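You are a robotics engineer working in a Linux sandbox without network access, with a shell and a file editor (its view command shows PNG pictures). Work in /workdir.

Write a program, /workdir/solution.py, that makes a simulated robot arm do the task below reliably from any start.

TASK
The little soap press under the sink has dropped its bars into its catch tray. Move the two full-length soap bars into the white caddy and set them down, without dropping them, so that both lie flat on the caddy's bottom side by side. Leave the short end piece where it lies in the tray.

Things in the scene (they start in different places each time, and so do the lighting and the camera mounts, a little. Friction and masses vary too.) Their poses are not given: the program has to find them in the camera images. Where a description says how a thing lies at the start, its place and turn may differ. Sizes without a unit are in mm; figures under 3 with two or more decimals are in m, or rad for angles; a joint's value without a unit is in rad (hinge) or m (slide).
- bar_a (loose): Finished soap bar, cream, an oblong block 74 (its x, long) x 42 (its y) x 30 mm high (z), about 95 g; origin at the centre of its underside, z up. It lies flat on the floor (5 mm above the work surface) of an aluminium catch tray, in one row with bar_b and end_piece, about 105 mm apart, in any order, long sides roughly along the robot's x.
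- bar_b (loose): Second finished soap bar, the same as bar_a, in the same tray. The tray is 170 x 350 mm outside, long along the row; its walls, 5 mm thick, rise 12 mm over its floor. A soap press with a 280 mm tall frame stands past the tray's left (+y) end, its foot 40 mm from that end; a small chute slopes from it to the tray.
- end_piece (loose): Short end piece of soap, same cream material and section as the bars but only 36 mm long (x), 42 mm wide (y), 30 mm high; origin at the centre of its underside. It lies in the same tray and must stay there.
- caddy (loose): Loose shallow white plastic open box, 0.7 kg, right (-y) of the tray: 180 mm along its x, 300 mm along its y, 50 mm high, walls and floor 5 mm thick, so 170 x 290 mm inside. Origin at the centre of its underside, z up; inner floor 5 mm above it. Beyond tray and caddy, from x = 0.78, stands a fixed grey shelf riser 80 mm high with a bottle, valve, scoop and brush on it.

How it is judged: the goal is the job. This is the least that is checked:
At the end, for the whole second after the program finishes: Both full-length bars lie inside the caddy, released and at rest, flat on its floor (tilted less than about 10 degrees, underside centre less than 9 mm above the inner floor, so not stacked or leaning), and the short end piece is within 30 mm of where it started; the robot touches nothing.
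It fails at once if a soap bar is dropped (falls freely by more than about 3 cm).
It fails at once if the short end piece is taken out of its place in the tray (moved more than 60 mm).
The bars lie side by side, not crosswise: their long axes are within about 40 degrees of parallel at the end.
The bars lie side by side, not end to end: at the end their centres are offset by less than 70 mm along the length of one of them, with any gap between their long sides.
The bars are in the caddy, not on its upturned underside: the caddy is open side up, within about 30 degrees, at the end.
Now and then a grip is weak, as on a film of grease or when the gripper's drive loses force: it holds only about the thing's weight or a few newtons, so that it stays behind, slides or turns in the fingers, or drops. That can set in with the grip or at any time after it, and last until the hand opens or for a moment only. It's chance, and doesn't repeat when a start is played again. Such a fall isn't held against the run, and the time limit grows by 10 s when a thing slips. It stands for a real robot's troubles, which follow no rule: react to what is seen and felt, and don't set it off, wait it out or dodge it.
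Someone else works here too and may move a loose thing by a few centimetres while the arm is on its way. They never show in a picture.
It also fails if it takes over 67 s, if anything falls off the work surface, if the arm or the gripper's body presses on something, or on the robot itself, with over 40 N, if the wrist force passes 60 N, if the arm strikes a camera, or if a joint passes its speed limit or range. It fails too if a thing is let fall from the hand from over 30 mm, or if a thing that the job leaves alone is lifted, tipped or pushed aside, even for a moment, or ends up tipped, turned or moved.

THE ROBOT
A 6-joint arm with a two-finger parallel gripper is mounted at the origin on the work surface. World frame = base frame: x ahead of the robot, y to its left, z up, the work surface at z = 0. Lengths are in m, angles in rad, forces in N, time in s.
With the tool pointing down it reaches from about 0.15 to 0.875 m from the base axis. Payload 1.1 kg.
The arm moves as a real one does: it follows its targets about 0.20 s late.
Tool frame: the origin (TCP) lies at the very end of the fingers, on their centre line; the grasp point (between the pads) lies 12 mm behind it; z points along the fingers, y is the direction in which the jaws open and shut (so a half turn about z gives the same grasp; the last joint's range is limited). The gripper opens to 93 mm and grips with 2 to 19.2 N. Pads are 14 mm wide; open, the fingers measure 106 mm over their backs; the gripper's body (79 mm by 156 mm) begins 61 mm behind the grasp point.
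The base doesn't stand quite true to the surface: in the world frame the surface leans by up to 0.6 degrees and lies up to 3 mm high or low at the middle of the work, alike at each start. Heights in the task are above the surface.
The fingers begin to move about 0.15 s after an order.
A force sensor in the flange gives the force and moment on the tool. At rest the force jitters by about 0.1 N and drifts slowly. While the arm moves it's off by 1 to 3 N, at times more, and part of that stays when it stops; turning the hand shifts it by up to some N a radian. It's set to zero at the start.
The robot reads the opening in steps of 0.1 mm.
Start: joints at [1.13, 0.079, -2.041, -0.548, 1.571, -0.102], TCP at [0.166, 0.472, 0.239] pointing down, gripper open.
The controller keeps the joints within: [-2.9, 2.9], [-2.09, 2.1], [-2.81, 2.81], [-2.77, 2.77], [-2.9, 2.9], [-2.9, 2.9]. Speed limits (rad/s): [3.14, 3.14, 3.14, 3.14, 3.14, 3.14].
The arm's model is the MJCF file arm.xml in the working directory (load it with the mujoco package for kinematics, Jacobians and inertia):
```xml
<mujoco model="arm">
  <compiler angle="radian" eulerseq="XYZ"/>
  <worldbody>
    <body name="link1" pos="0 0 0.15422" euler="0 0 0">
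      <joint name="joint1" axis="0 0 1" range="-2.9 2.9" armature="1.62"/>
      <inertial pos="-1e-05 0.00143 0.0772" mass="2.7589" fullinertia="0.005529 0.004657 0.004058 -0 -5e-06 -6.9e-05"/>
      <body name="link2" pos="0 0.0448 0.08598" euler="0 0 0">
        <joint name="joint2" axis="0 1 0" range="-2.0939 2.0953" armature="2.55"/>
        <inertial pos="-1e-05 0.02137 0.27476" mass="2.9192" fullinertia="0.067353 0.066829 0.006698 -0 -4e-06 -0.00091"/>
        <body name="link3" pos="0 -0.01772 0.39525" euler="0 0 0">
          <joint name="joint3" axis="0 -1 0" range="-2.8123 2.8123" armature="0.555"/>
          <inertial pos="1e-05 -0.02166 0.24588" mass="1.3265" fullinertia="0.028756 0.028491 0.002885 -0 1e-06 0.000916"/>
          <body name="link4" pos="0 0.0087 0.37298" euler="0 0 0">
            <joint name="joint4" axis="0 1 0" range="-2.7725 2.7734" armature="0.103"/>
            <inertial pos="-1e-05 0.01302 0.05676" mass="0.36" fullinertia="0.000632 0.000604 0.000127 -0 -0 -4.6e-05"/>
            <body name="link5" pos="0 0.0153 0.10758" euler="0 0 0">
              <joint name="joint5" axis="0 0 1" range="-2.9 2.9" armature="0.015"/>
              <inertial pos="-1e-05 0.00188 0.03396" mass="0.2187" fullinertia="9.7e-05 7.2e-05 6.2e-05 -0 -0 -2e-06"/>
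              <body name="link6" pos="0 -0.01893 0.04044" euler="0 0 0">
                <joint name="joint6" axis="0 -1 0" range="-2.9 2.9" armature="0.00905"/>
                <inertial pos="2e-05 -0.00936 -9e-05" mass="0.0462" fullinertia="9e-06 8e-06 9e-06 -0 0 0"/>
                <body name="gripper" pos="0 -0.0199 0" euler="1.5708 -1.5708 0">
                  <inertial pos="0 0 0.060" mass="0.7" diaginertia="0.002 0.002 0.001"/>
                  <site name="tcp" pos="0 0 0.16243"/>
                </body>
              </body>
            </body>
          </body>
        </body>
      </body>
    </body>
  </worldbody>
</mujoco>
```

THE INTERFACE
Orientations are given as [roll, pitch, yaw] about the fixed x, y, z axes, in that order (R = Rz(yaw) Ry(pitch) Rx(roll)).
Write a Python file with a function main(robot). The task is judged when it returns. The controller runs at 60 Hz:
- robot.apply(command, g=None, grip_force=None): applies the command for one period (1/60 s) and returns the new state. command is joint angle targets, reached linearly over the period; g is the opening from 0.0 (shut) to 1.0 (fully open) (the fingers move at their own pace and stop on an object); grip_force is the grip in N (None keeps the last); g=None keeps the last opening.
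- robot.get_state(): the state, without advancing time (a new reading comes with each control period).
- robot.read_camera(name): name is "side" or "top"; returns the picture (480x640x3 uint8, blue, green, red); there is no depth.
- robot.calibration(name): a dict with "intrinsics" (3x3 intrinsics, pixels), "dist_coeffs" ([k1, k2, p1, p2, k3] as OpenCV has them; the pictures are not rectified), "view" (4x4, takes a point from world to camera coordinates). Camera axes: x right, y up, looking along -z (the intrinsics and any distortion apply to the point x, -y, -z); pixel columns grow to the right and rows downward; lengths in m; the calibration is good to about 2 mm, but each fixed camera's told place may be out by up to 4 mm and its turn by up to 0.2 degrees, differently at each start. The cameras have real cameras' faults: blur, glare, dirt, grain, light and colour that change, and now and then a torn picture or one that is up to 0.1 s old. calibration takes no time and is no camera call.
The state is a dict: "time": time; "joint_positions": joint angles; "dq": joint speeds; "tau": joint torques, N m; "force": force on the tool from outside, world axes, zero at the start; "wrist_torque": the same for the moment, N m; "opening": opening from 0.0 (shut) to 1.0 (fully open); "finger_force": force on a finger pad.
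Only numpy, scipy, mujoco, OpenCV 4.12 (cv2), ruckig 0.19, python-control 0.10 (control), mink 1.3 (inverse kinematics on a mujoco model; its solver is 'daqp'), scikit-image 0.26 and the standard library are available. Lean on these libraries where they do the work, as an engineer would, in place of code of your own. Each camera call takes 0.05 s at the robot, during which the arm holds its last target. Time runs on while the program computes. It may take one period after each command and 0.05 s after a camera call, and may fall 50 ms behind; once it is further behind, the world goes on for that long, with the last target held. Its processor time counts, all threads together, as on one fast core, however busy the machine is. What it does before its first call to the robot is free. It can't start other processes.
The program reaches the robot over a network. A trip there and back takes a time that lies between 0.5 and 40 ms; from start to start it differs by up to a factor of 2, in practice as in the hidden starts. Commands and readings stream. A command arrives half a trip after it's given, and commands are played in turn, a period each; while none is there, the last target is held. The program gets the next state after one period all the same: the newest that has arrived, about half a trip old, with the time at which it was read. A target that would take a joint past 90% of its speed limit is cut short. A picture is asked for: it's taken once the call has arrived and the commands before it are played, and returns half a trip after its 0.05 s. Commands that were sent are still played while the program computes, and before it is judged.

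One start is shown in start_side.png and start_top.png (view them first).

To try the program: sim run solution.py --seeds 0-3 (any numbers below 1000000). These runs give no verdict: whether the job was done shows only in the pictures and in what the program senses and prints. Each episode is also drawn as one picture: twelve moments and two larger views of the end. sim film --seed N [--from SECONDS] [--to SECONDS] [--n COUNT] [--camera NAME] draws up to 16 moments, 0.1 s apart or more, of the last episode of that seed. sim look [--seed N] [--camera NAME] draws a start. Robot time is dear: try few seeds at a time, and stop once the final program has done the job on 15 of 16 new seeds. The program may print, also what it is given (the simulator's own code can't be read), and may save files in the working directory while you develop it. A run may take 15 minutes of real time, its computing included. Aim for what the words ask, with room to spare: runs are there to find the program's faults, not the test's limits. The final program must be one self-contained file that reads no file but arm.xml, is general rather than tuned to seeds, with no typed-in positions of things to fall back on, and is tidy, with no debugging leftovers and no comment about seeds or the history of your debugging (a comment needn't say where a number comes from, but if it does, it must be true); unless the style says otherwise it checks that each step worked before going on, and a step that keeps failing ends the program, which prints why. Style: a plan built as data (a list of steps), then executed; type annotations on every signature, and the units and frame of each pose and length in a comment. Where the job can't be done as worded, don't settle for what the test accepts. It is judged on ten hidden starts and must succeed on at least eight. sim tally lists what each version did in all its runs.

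View /workdir/start_side.png

View /workdir/start_top.png

```bash
cd /workdir; ls -la; sim --help; sim run --help; sim look --help; sim film --help; nproc; python -V
```

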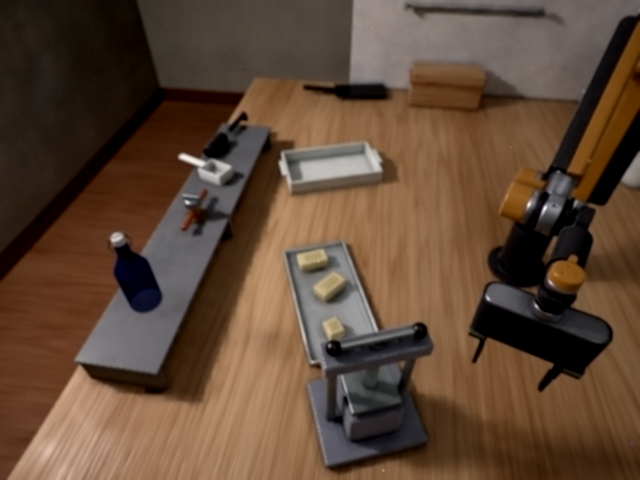

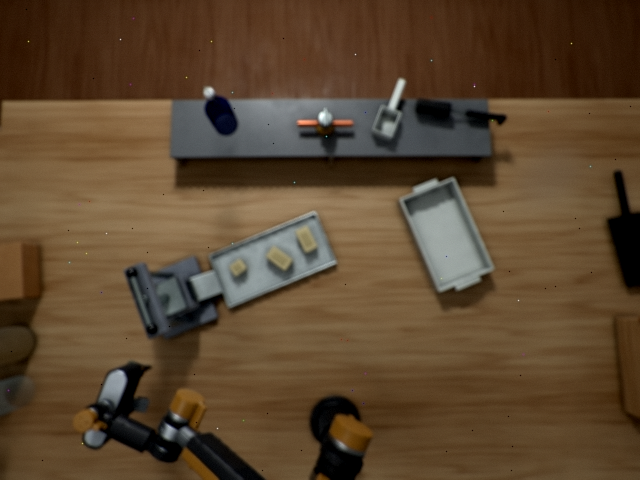

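```text
total 732
drwxr-xr-x  3 agent agent   4096 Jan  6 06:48 .
drwxr-xr-x 23 root  root    4096 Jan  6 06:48 ..
-rw-r--r--  1 agent agent   2072 Jan  1  1970 arm.xml
drwxr-xr-x  2 agent agent   4096 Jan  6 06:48 pics
-rw-r--r--  1 agent agent 349354 Jan  1  1970 start_side.png
-rw-r--r--  1 agent agent 379106 Jan  1  1970 start_top.png
usage: sim [-h] {run,look,film,tally} ...

positional arguments:
  {run,look,film,tally}

options:
  -h, --help            show this help message and exit
usage: sim run [-h] [--seeds SEEDS] [--film] program

positional arguments:
  program

options:
  -h, --help     show this help message and exit
  --seeds SEEDS
  --film
usage: sim look [-h] [--seed SEED] [--camera CAMERA]

options:
  -h, --help       show this help message and exit
  --seed SEED
  --camera CAMERA
usage: sim film [-h] [--seed SEED] [--from START] [--to STOP] [--n N]
                [--camera CAMERA]

options:
  -h, --help       show this help message and exit
  --seed SEED
  --from START
  --to STOP
  --n N
  --camera CAMERA
4
Python 3.13.15
```

```bash
cd /workdir; for s in 0 1 2 3 4 5; do sim look --seed $s; done; ls pics; sim tally
```

```text
picture: /workdir/pics/look_1.png
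picture: /workdir/pics/look_2.png
picture: /workdir/pics/look_3.png
picture: /workdir/pics/look_4.png
picture: /workdir/pics/look_5.png
picture: /workdir/pics/look_6.png
look_1.png
look_2.png
look_3.png
look_4.png
look_5.png
look_6.png
no runs yet
```

```bash
cd /workdir; python -c "
import cv2,numpy as np
I=[cv2.imread(f'pics/look_{i}.png') for i in range(1,7)]
print(I[0].shape)
cv2.imwrite('m.png',np.vstack([np.hstack(I[:2]),np.hstack(I[2:4]),np.hstack(I[4:])]) if I[0].shape[1]<700 else np.vstack(I[:3]))
"
```

View /workdir/m.png

```text
(480, 640, 3)
```

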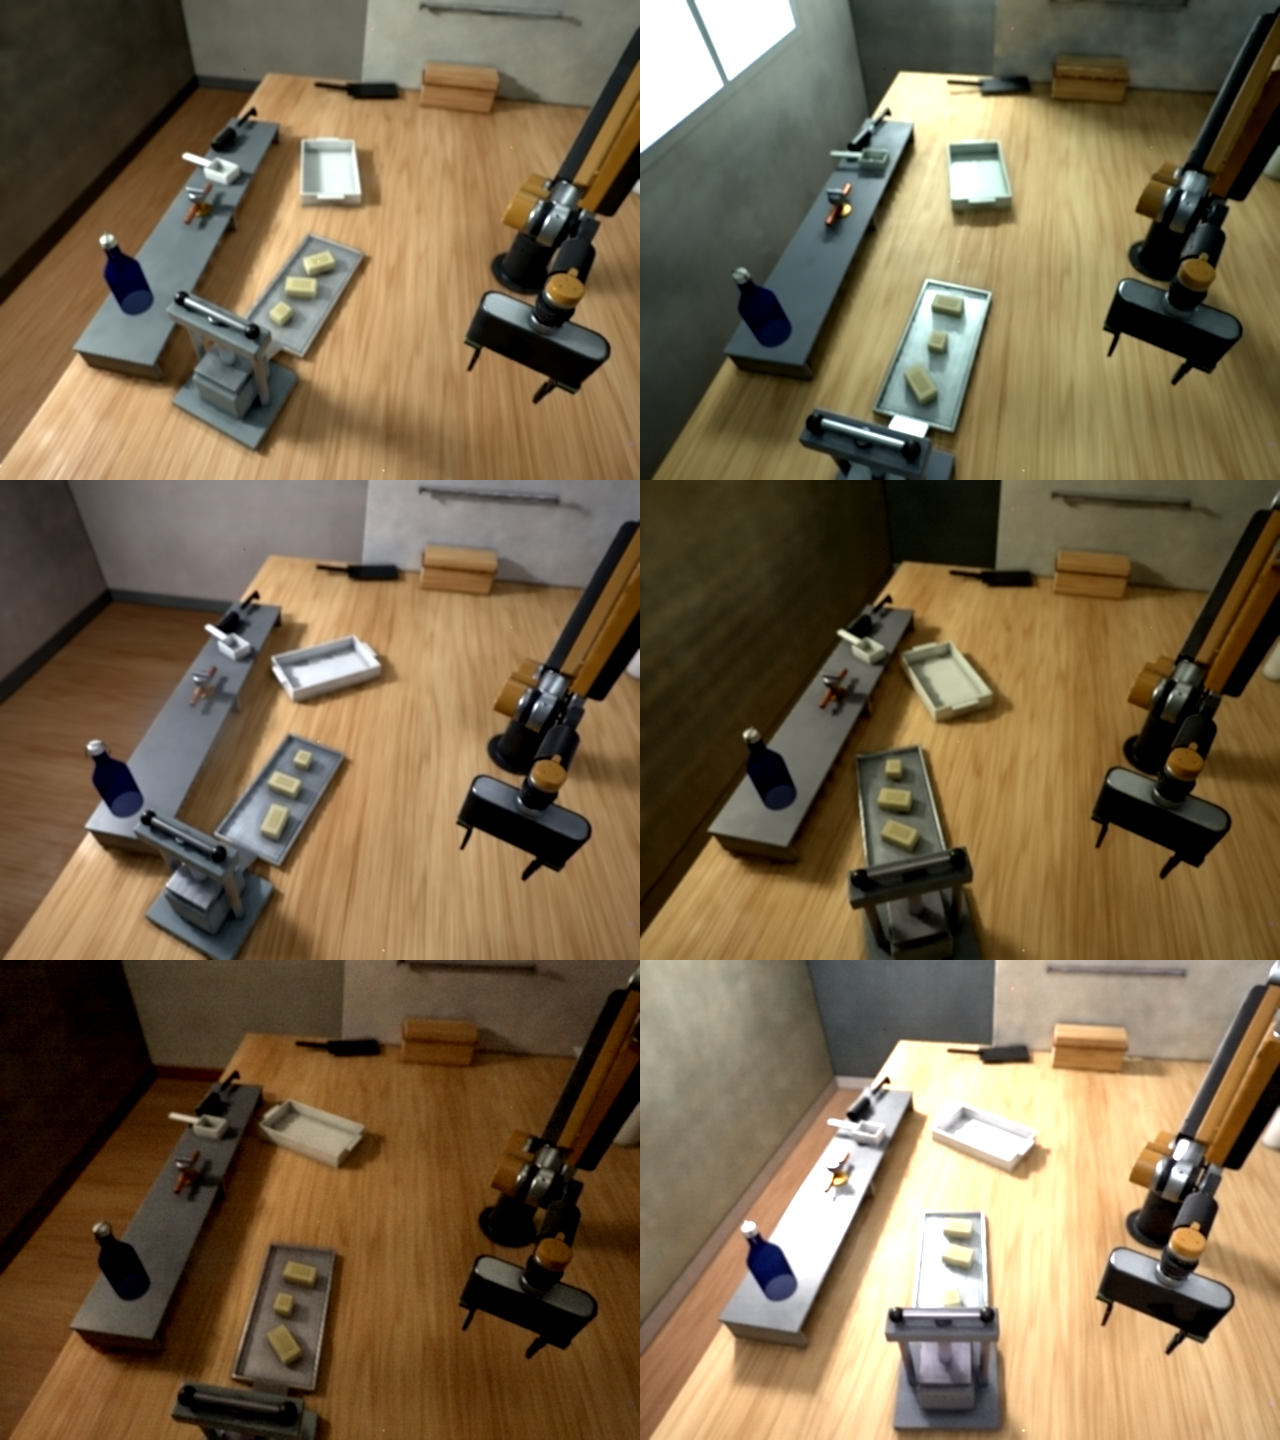

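```bash
cd /workdir; mkdir -p data; cat > cap.py <<'E'
import numpy as np, pickle, time, os
def main(robot):
    d={'cal':{n:robot.calibration(n) for n in('top','side')},'top':[],'side':[]}
    s=robot.get_state(); print(s)
    for i in range(3):
        for n in('top','side'): d[n].append(robot.read_camera(n))
    print(robot.get_state()['time'])
    f='data/c_%d.pkl'%time.time_ns()
    pickle.dump(d,open(f,'wb')); print(f)
    print(d['cal'])
E
time sim run cap.py --seeds 0-11 | cut -c1-400 | head -120; ls data pics
```

```text
seed 0: ran (1.84 s)
  peaks (forces smoothed over 0.04 s; joint_speed as a share of its limit): {'wrist_N': 0.01, 'joint_speed': 0.0}
  printed:
    {'time': 0.0, 'joint_positions': array([ 1.12970042,  0.07924739, -2.04053363, -0.54761779,  1.57080625,
           -0.10230704]), 'dq': array([ 6.72014831e-04, -2.73677822e-04, -9.86761734e-04, -1.19182249e-04,
           -1.04445109e-03, -1.71551534e-05]), 'tau': array([-4.72061805e-02, -9.81113383e+00,  9.56293772e+00, -1.66986569e+00,
           -6.66840328e-03,  2.78661043e-03]), 'force': array([0., 0., 0.]), 'wrist_torque': array([-4.38849907e-05, -6.17475840e-04,  3.73517557e-04]), 'finger_force': 0.0, 'opening': 1.0005369415807561}
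    0.525
    data/c_1799218169802814584.pkl
    {'top': {'intrinsics': array([[391.46,   0.  , 321.97],
           [  0.  , 391.02, 241.88],
           [  0.  ,   0.  ,   1.  ]]), 'dist_coeffs': array([-0.05175,  0.06278,  0.00049,  0.00097, -0.02126]), 'view': array([[-0.00588856, -0.99995448,  0.00750702,  0.03006104],
           [ 0.99467029, -0.00508433,  0.10298136, -0.53316761],
           [-0.1029385 ,  0.00807342,  0.99465496, -1.12543818],
           [ 0.        ,  0.        ,  0.        ,  1.        ]])}, 'side': {'intrinsics': array([[426.58666667,   0.        , 319.5       ],
           [  0.        , 426.58666667, 239.5       ],
           [  0.        ,   0.        ,   1.        ]]), 'dist_coeffs': array([-0.05,  0.06,  0.  ,  0.  ,  0.  ]), 'view': array([[-0.98021993, -0.19682498,  0.02070805,  0.52820059],
           [ 0.15300016, -0.68725292,  0.71012278, -0.08987885],
           [-0.12553823,  0.69924484,  0.70377326, -1.12310422],
           [ 0.        ,  0.        ,  0.        ,  1.        ]])}}
seed 1: ran (1.84 s)
  peaks (forces smoothed over 0.04 s; joint_speed as a share of its limit): {'wrist_N': 0.01, 'joint_speed': 0.0}
  printed:
    {'time': 0.0, 'joint_positions': array([ 1.12970367,  0.07925037, -2.04053817, -0.54762103,  1.57080717,
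           -0.10229844]), 'dq': array([-0.00027084,  0.00039097, -0.00078567,  0.00039153,  0.00157923,
            0.00117251]), 'tau': array([-4.56530824e-02, -9.82052540e+00,  9.56648243e+00, -1.66880208e+00,
            1.24583897e-03,  6.59127601e-03]), 'force': array([0., 0., 0.]), 'wrist_torque': array([0.0071569 , 0.00477099, 0.0026968 ]), 'finger_force': 0.0, 'opening': 1.0005369415807561}
    0.525
    data/c_1799218169818554089.pkl
    {'top': {'intrinsics': array([[391.46,   0.  , 321.97],
           [  0.  , 391.02, 241.88],
           [  0.  ,   0.  ,   1.  ]]), 'dist_coeffs': array([-0.05175,  0.06278,  0.00049,  0.00097, -0.02126]), 'view': array([[-0.0201258 , -0.99979083,  0.00363984,  0.05005307],
           [ 0.9934943 , -0.01959064,  0.1121841 , -0.53051253],
           [-0.11208933,  0.00587395,  0.99368077, -1.14469194],
           [ 0.        ,  0.        ,  0.        ,  1.        ]])}, 'side': {'intrinsics': array([[426.58666667,   0.        , 319.5       ],
           [  0.        , 426.58666667, 239.5       ],
           [  0.        ,   0.        ,   1.        ]]), 'dist_coeffs': array([-0.05,  0.06,  0.  ,  0.  ,  0.  ]), 'view': array([[-0.98644773, -0.16383457, -0.00889386,  0.53041949],
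           [ 0.11003967, -0.7008097 ,  0.70480993, -0.05705902],
           [-0.12170514,  0.69427948,  0.70934044, -1.14538458],
           [ 0.        ,  0.        ,  0.        ,  1.        ]])}}
seed 2: ran (1.78 s)
  peaks (forces smoothed over 0.04 s; joint_speed as a share of its limit): {'wrist_N': 0.01, 'joint_speed': 0.0}
  printed:
    {'time': 0.0, 'joint_positions': array([ 1.12970805,  0.07925049, -2.04053608, -0.54761809,  1.57080363,
           -0.10229583]), 'dq': array([-0.00044087, -0.0004603 ,  0.00124567,  0.00094021,  0.00091857,
           -0.00101971]), 'tau': array([-4.71804518e-02, -9.82683852e+00,  9.56265783e+00, -1.67000846e+00,
           -6.01853782e-03, -5.23718731e-03]), 'force': array([0., 0., 0.]), 'wrist_torque': array([-0.00010987,  0.00103974,  0.00078406]), 'finger_force': 0.0, 'opening': 1.0005369415807561}
    0.4667
    data/c_1799218169538663478.pkl
    {'top': {'intrinsics': array([[391.46,   0.  , 321.97],
           [  0.  , 391.02, 241.88],
           [  0.  ,   0.  ,   1.  ]]), 'dist_coeffs': array([-0.05175,  0.06278,  0.00049,  0.00097, -0.02126]), 'view': array([[ 0.01504827, -0.99936978,  0.03214964,  0.01952874],
           [ 0.99417037,  0.01838775,  0.10624106, -0.53570944],
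           [-0.10676527,  0.03036348,  0.99382053, -1.15053354],
           [ 0.        ,  0.        ,  0.        ,  1.        ]])}, 'side': {'intrinsics': array([[426.58666667,   0.        , 319.5       ],
           [  0.        , 426.58666667, 239.5       ],
           [  0.        ,   0.        ,   1.        ]]), 'dist_coeffs': array([-0.05,  0.06,  0.  ,  0.  ,  0.  ]), 'view': array([[-0.9792905 , -0.20221964,  0.0098657 ,  0.54016512],
           [ 0.15011367, -0.69253265,  0.70559508, -0.0928751 ],
           [-0.13585286,  0.69246354,  0.70854658, -1.15534   ],
           [ 0.        ,  0.        ,  0.        ,  1.        ]])}}
seed 3: ran (1.84 s)
  peaks (forces smoothed over 0.04 s; joint_speed as a share of its limit): {'wrist_N': 0.01, 'joint_speed': 0.0}
  printed:
    {'time': 0.0, 'joint_positions': array([ 1.1297049 ,  0.0792499 , -2.04053933, -0.54761846,  1.57081155,
           -0.10230015]), 'dq': array([-0.00066541,  0.00083186,  0.00052784,  0.00121162, -0.00017693,
           -0.00069952]), 'tau': array([-5.31747784e-02, -9.83744520e+00,  9.56104434e+00, -1.66197344e+00,
           -2.63888311e-03, -1.10524776e-03]), 'force': array([0., 0., 0.]), 'wrist_torque': array([-0.00563423,  0.00088247,  0.00429511]), 'finger_force': 0.0, 'opening': 1.0005369415807561}
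    0.525
    data/c_1799218169461784456.pkl
    {'top': {'intrinsics': array([[391.46,   0.  , 321.97],
           [  0.  , 391.02, 241.88],
           [  0.  ,   0.  ,   1.  ]]), 'dist_coeffs': array([-0.05175,  0.06278,  0.00049,  0.00097, -0.02126]), 'view': array([[ 0.02324116, -0.99972137, -0.00412626,  0.04250347],
           [ 0.99673241,  0.0228519 ,  0.07747444, -0.51547856],
           [-0.07735856, -0.00591337,  0.9969858 , -1.16444822],
           [ 0.        ,  0.        ,  0.        ,  1.        ]])}, 'side': {'intrinsics': array([[426.58666667,   0.        , 319.5       ],
           [  0.        , 426.58666667, 239.5       ],
           [  0.        ,   0.        ,   1.        ]]), 'dist_coeffs': array([-0.05,  0.06,  0.  ,  0.  ,  0.  ]), 'view': array([[-0.98158528, -0.19047638,  0.01445964,  0.51289659],
           [ 0.1406582 , -0.66948648,  0.72938544, -0.09827546],
           [-0.12925017,  0.71798788,  0.68395014, -1.13867327],
           [ 0.        ,  0.        ,  0.        ,  1.        ]])}}
seed 4: ran (1.84 s)
  peaks (forces smoothed over 0.04 s; joint_speed as a share of its limit): {'wrist_N': 0.01, 'joint_speed': 0.0}
  printed:
    {'time': 0.0, 'joint_positions': array([ 1.12970444,  0.07925051, -2.040537  , -0.54761585,  1.57080785,
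           -0.10230037]), 'dq': array([-1.58804311e-04,  4.73485525e-04, -9.18325508e-06, -1.60327334e-04,
           -5.36882196e-04,  3.07171851e-04]), 'tau': array([-4.84294725e-02, -9.83239544e+00,  9.56101226e+00, -1.66716830e+00,
           -1.24235734e-02, -3.99736932e-03]), 'force': array([0., 0., 0.]), 'wrist_torque': array([ 0.00099947, -0.00186934,  0.00874758]), 'finger_force': 0.0, 'opening': 1.0005369415807561}
    0.525
    data/c_1799218176763783138.pkl
    {'top': {'intrinsics': array([[391.46,   0.  , 321.97],
           [  0.  , 391.02, 241.88],
           [  0.  ,   0.  ,   1.  ]]), 'dist_coeffs': array([-0.05175,  0.06278,  0.00049,  0.00097, -0.02126]), 'view': array([[ 0.01323319, -0.99987279, -0.00890461,  0.03897595],
           [ 0.99327883,  0.01212078,  0.11510974, -0.53640956],
           [-0.11498716, -0.01036803,  0.99331287, -1.14669342],
           [ 0.        ,  0.        ,  0.        ,  1.        ]])}, 'side': {'intrinsics': array([[426.58666667,   0.        , 319.5       ],
           [  0.        , 426.58666667, 239.5       ],
           [  0.        ,   0.        ,   1.        ]]), 'dist_coeffs': array([-0.05,  0.06,  0.  ,  0.  ,  0.  ]), 'view': array([[-0.98987057, -0.14155208,  0.01092097,  0.50776409],
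           [ 0.10907525, -0.7090082 ,  0.69671369, -0.07338657],
           [-0.09087821,  0.69084759,  0.71726617, -1.1520775 ],
           [ 0.        ,  0.        ,  0.        ,  1.        ]])}}
seed 5: ran (1.84 s)
  peaks (forces smoothed over 0.04 s; joint_speed as a share of its limit): {'wrist_N': 0.01, 'joint_speed': 0.0}
  printed:
    {'time': 0.0, 'joint_positions': array([ 1.12970514,  0.07924706, -2.04053784, -0.54762342,  1.57080847,
           -0.10230446]), 'dq': array([ 3.60699991e-04,  1.58957479e-03, -2.86086949e-04, -7.68652129e-04,
            5.12632210e-04, -3.85926071e-05]), 'tau': array([-4.77210509e-02, -9.84552182e+00,  9.55383873e+00, -1.66386729e+00,
           -1.43458081e-02,  3.25616058e-03]), 'force': array([0., 0., 0.]), 'wrist_torque': array([-0.00841859, -0.00296091, -0.00071822]), 'finger_force': 0.0, 'opening': 1.0005369415807561}
    0.525
    data/c_1799218176875922003.pkl
    {'top': {'intrinsics': array([[391.46,   0.  , 321.97],
           [  0.  , 391.02, 241.88],
           [  0.  ,   0.  ,   1.  ]]), 'dist_coeffs': array([-0.05175,  0.06278,  0.00049,  0.00097, -0.02126]), 'view': array([[-0.01469797, -0.99963637,  0.02260729,  0.03794945],
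           [ 0.99509926, -0.01241271,  0.09809884, -0.52243179],
           [-0.09778255,  0.02393835,  0.99491986, -1.14343445],
           [ 0.        ,  0.        ,  0.        ,  1.        ]])}, 'side': {'intrinsics': array([[426.58666667,   0.        , 319.5       ],
           [  0.        , 426.58666667, 239.5       ],
           [  0.        ,   0.        ,   1.        ]]), 'dist_coeffs': array([-0.05,  0.06,  0.  ,  0.  ,  0.  ]), 'view': array([[-0.98499168, -0.17214521, -0.01254644,  0.52389613],
           [ 0.11133524, -0.68922517,  0.71594213, -0.08041768],
           [-0.13189333,  0.70380018,  0.69804688, -1.14276569],
           [ 0.        ,  0.        ,  0.        ,  1.        ]])}}
data:
c_1799218169461784456.pkl
c_1799218169538663478.pkl
c_1799218169802814584.pkl
c_1799218169818554089.pkl
c_1799218176763783138.pkl
c_1799218176875922003.pkl
c_1799218179045219755.pkl
c_1799218179361758157.pkl
c_1799218185777444466.pkl
c_1799218186024472211.pkl
c_1799218187786598369.pkl
c_1799218188226462750.pkl

pics:
look_1.png
look_2.png
look_3.png
look_4.png
look_5.png
look_6.png

real	0m25.665s
user	0m0.051s
sys	0m0.013s
```

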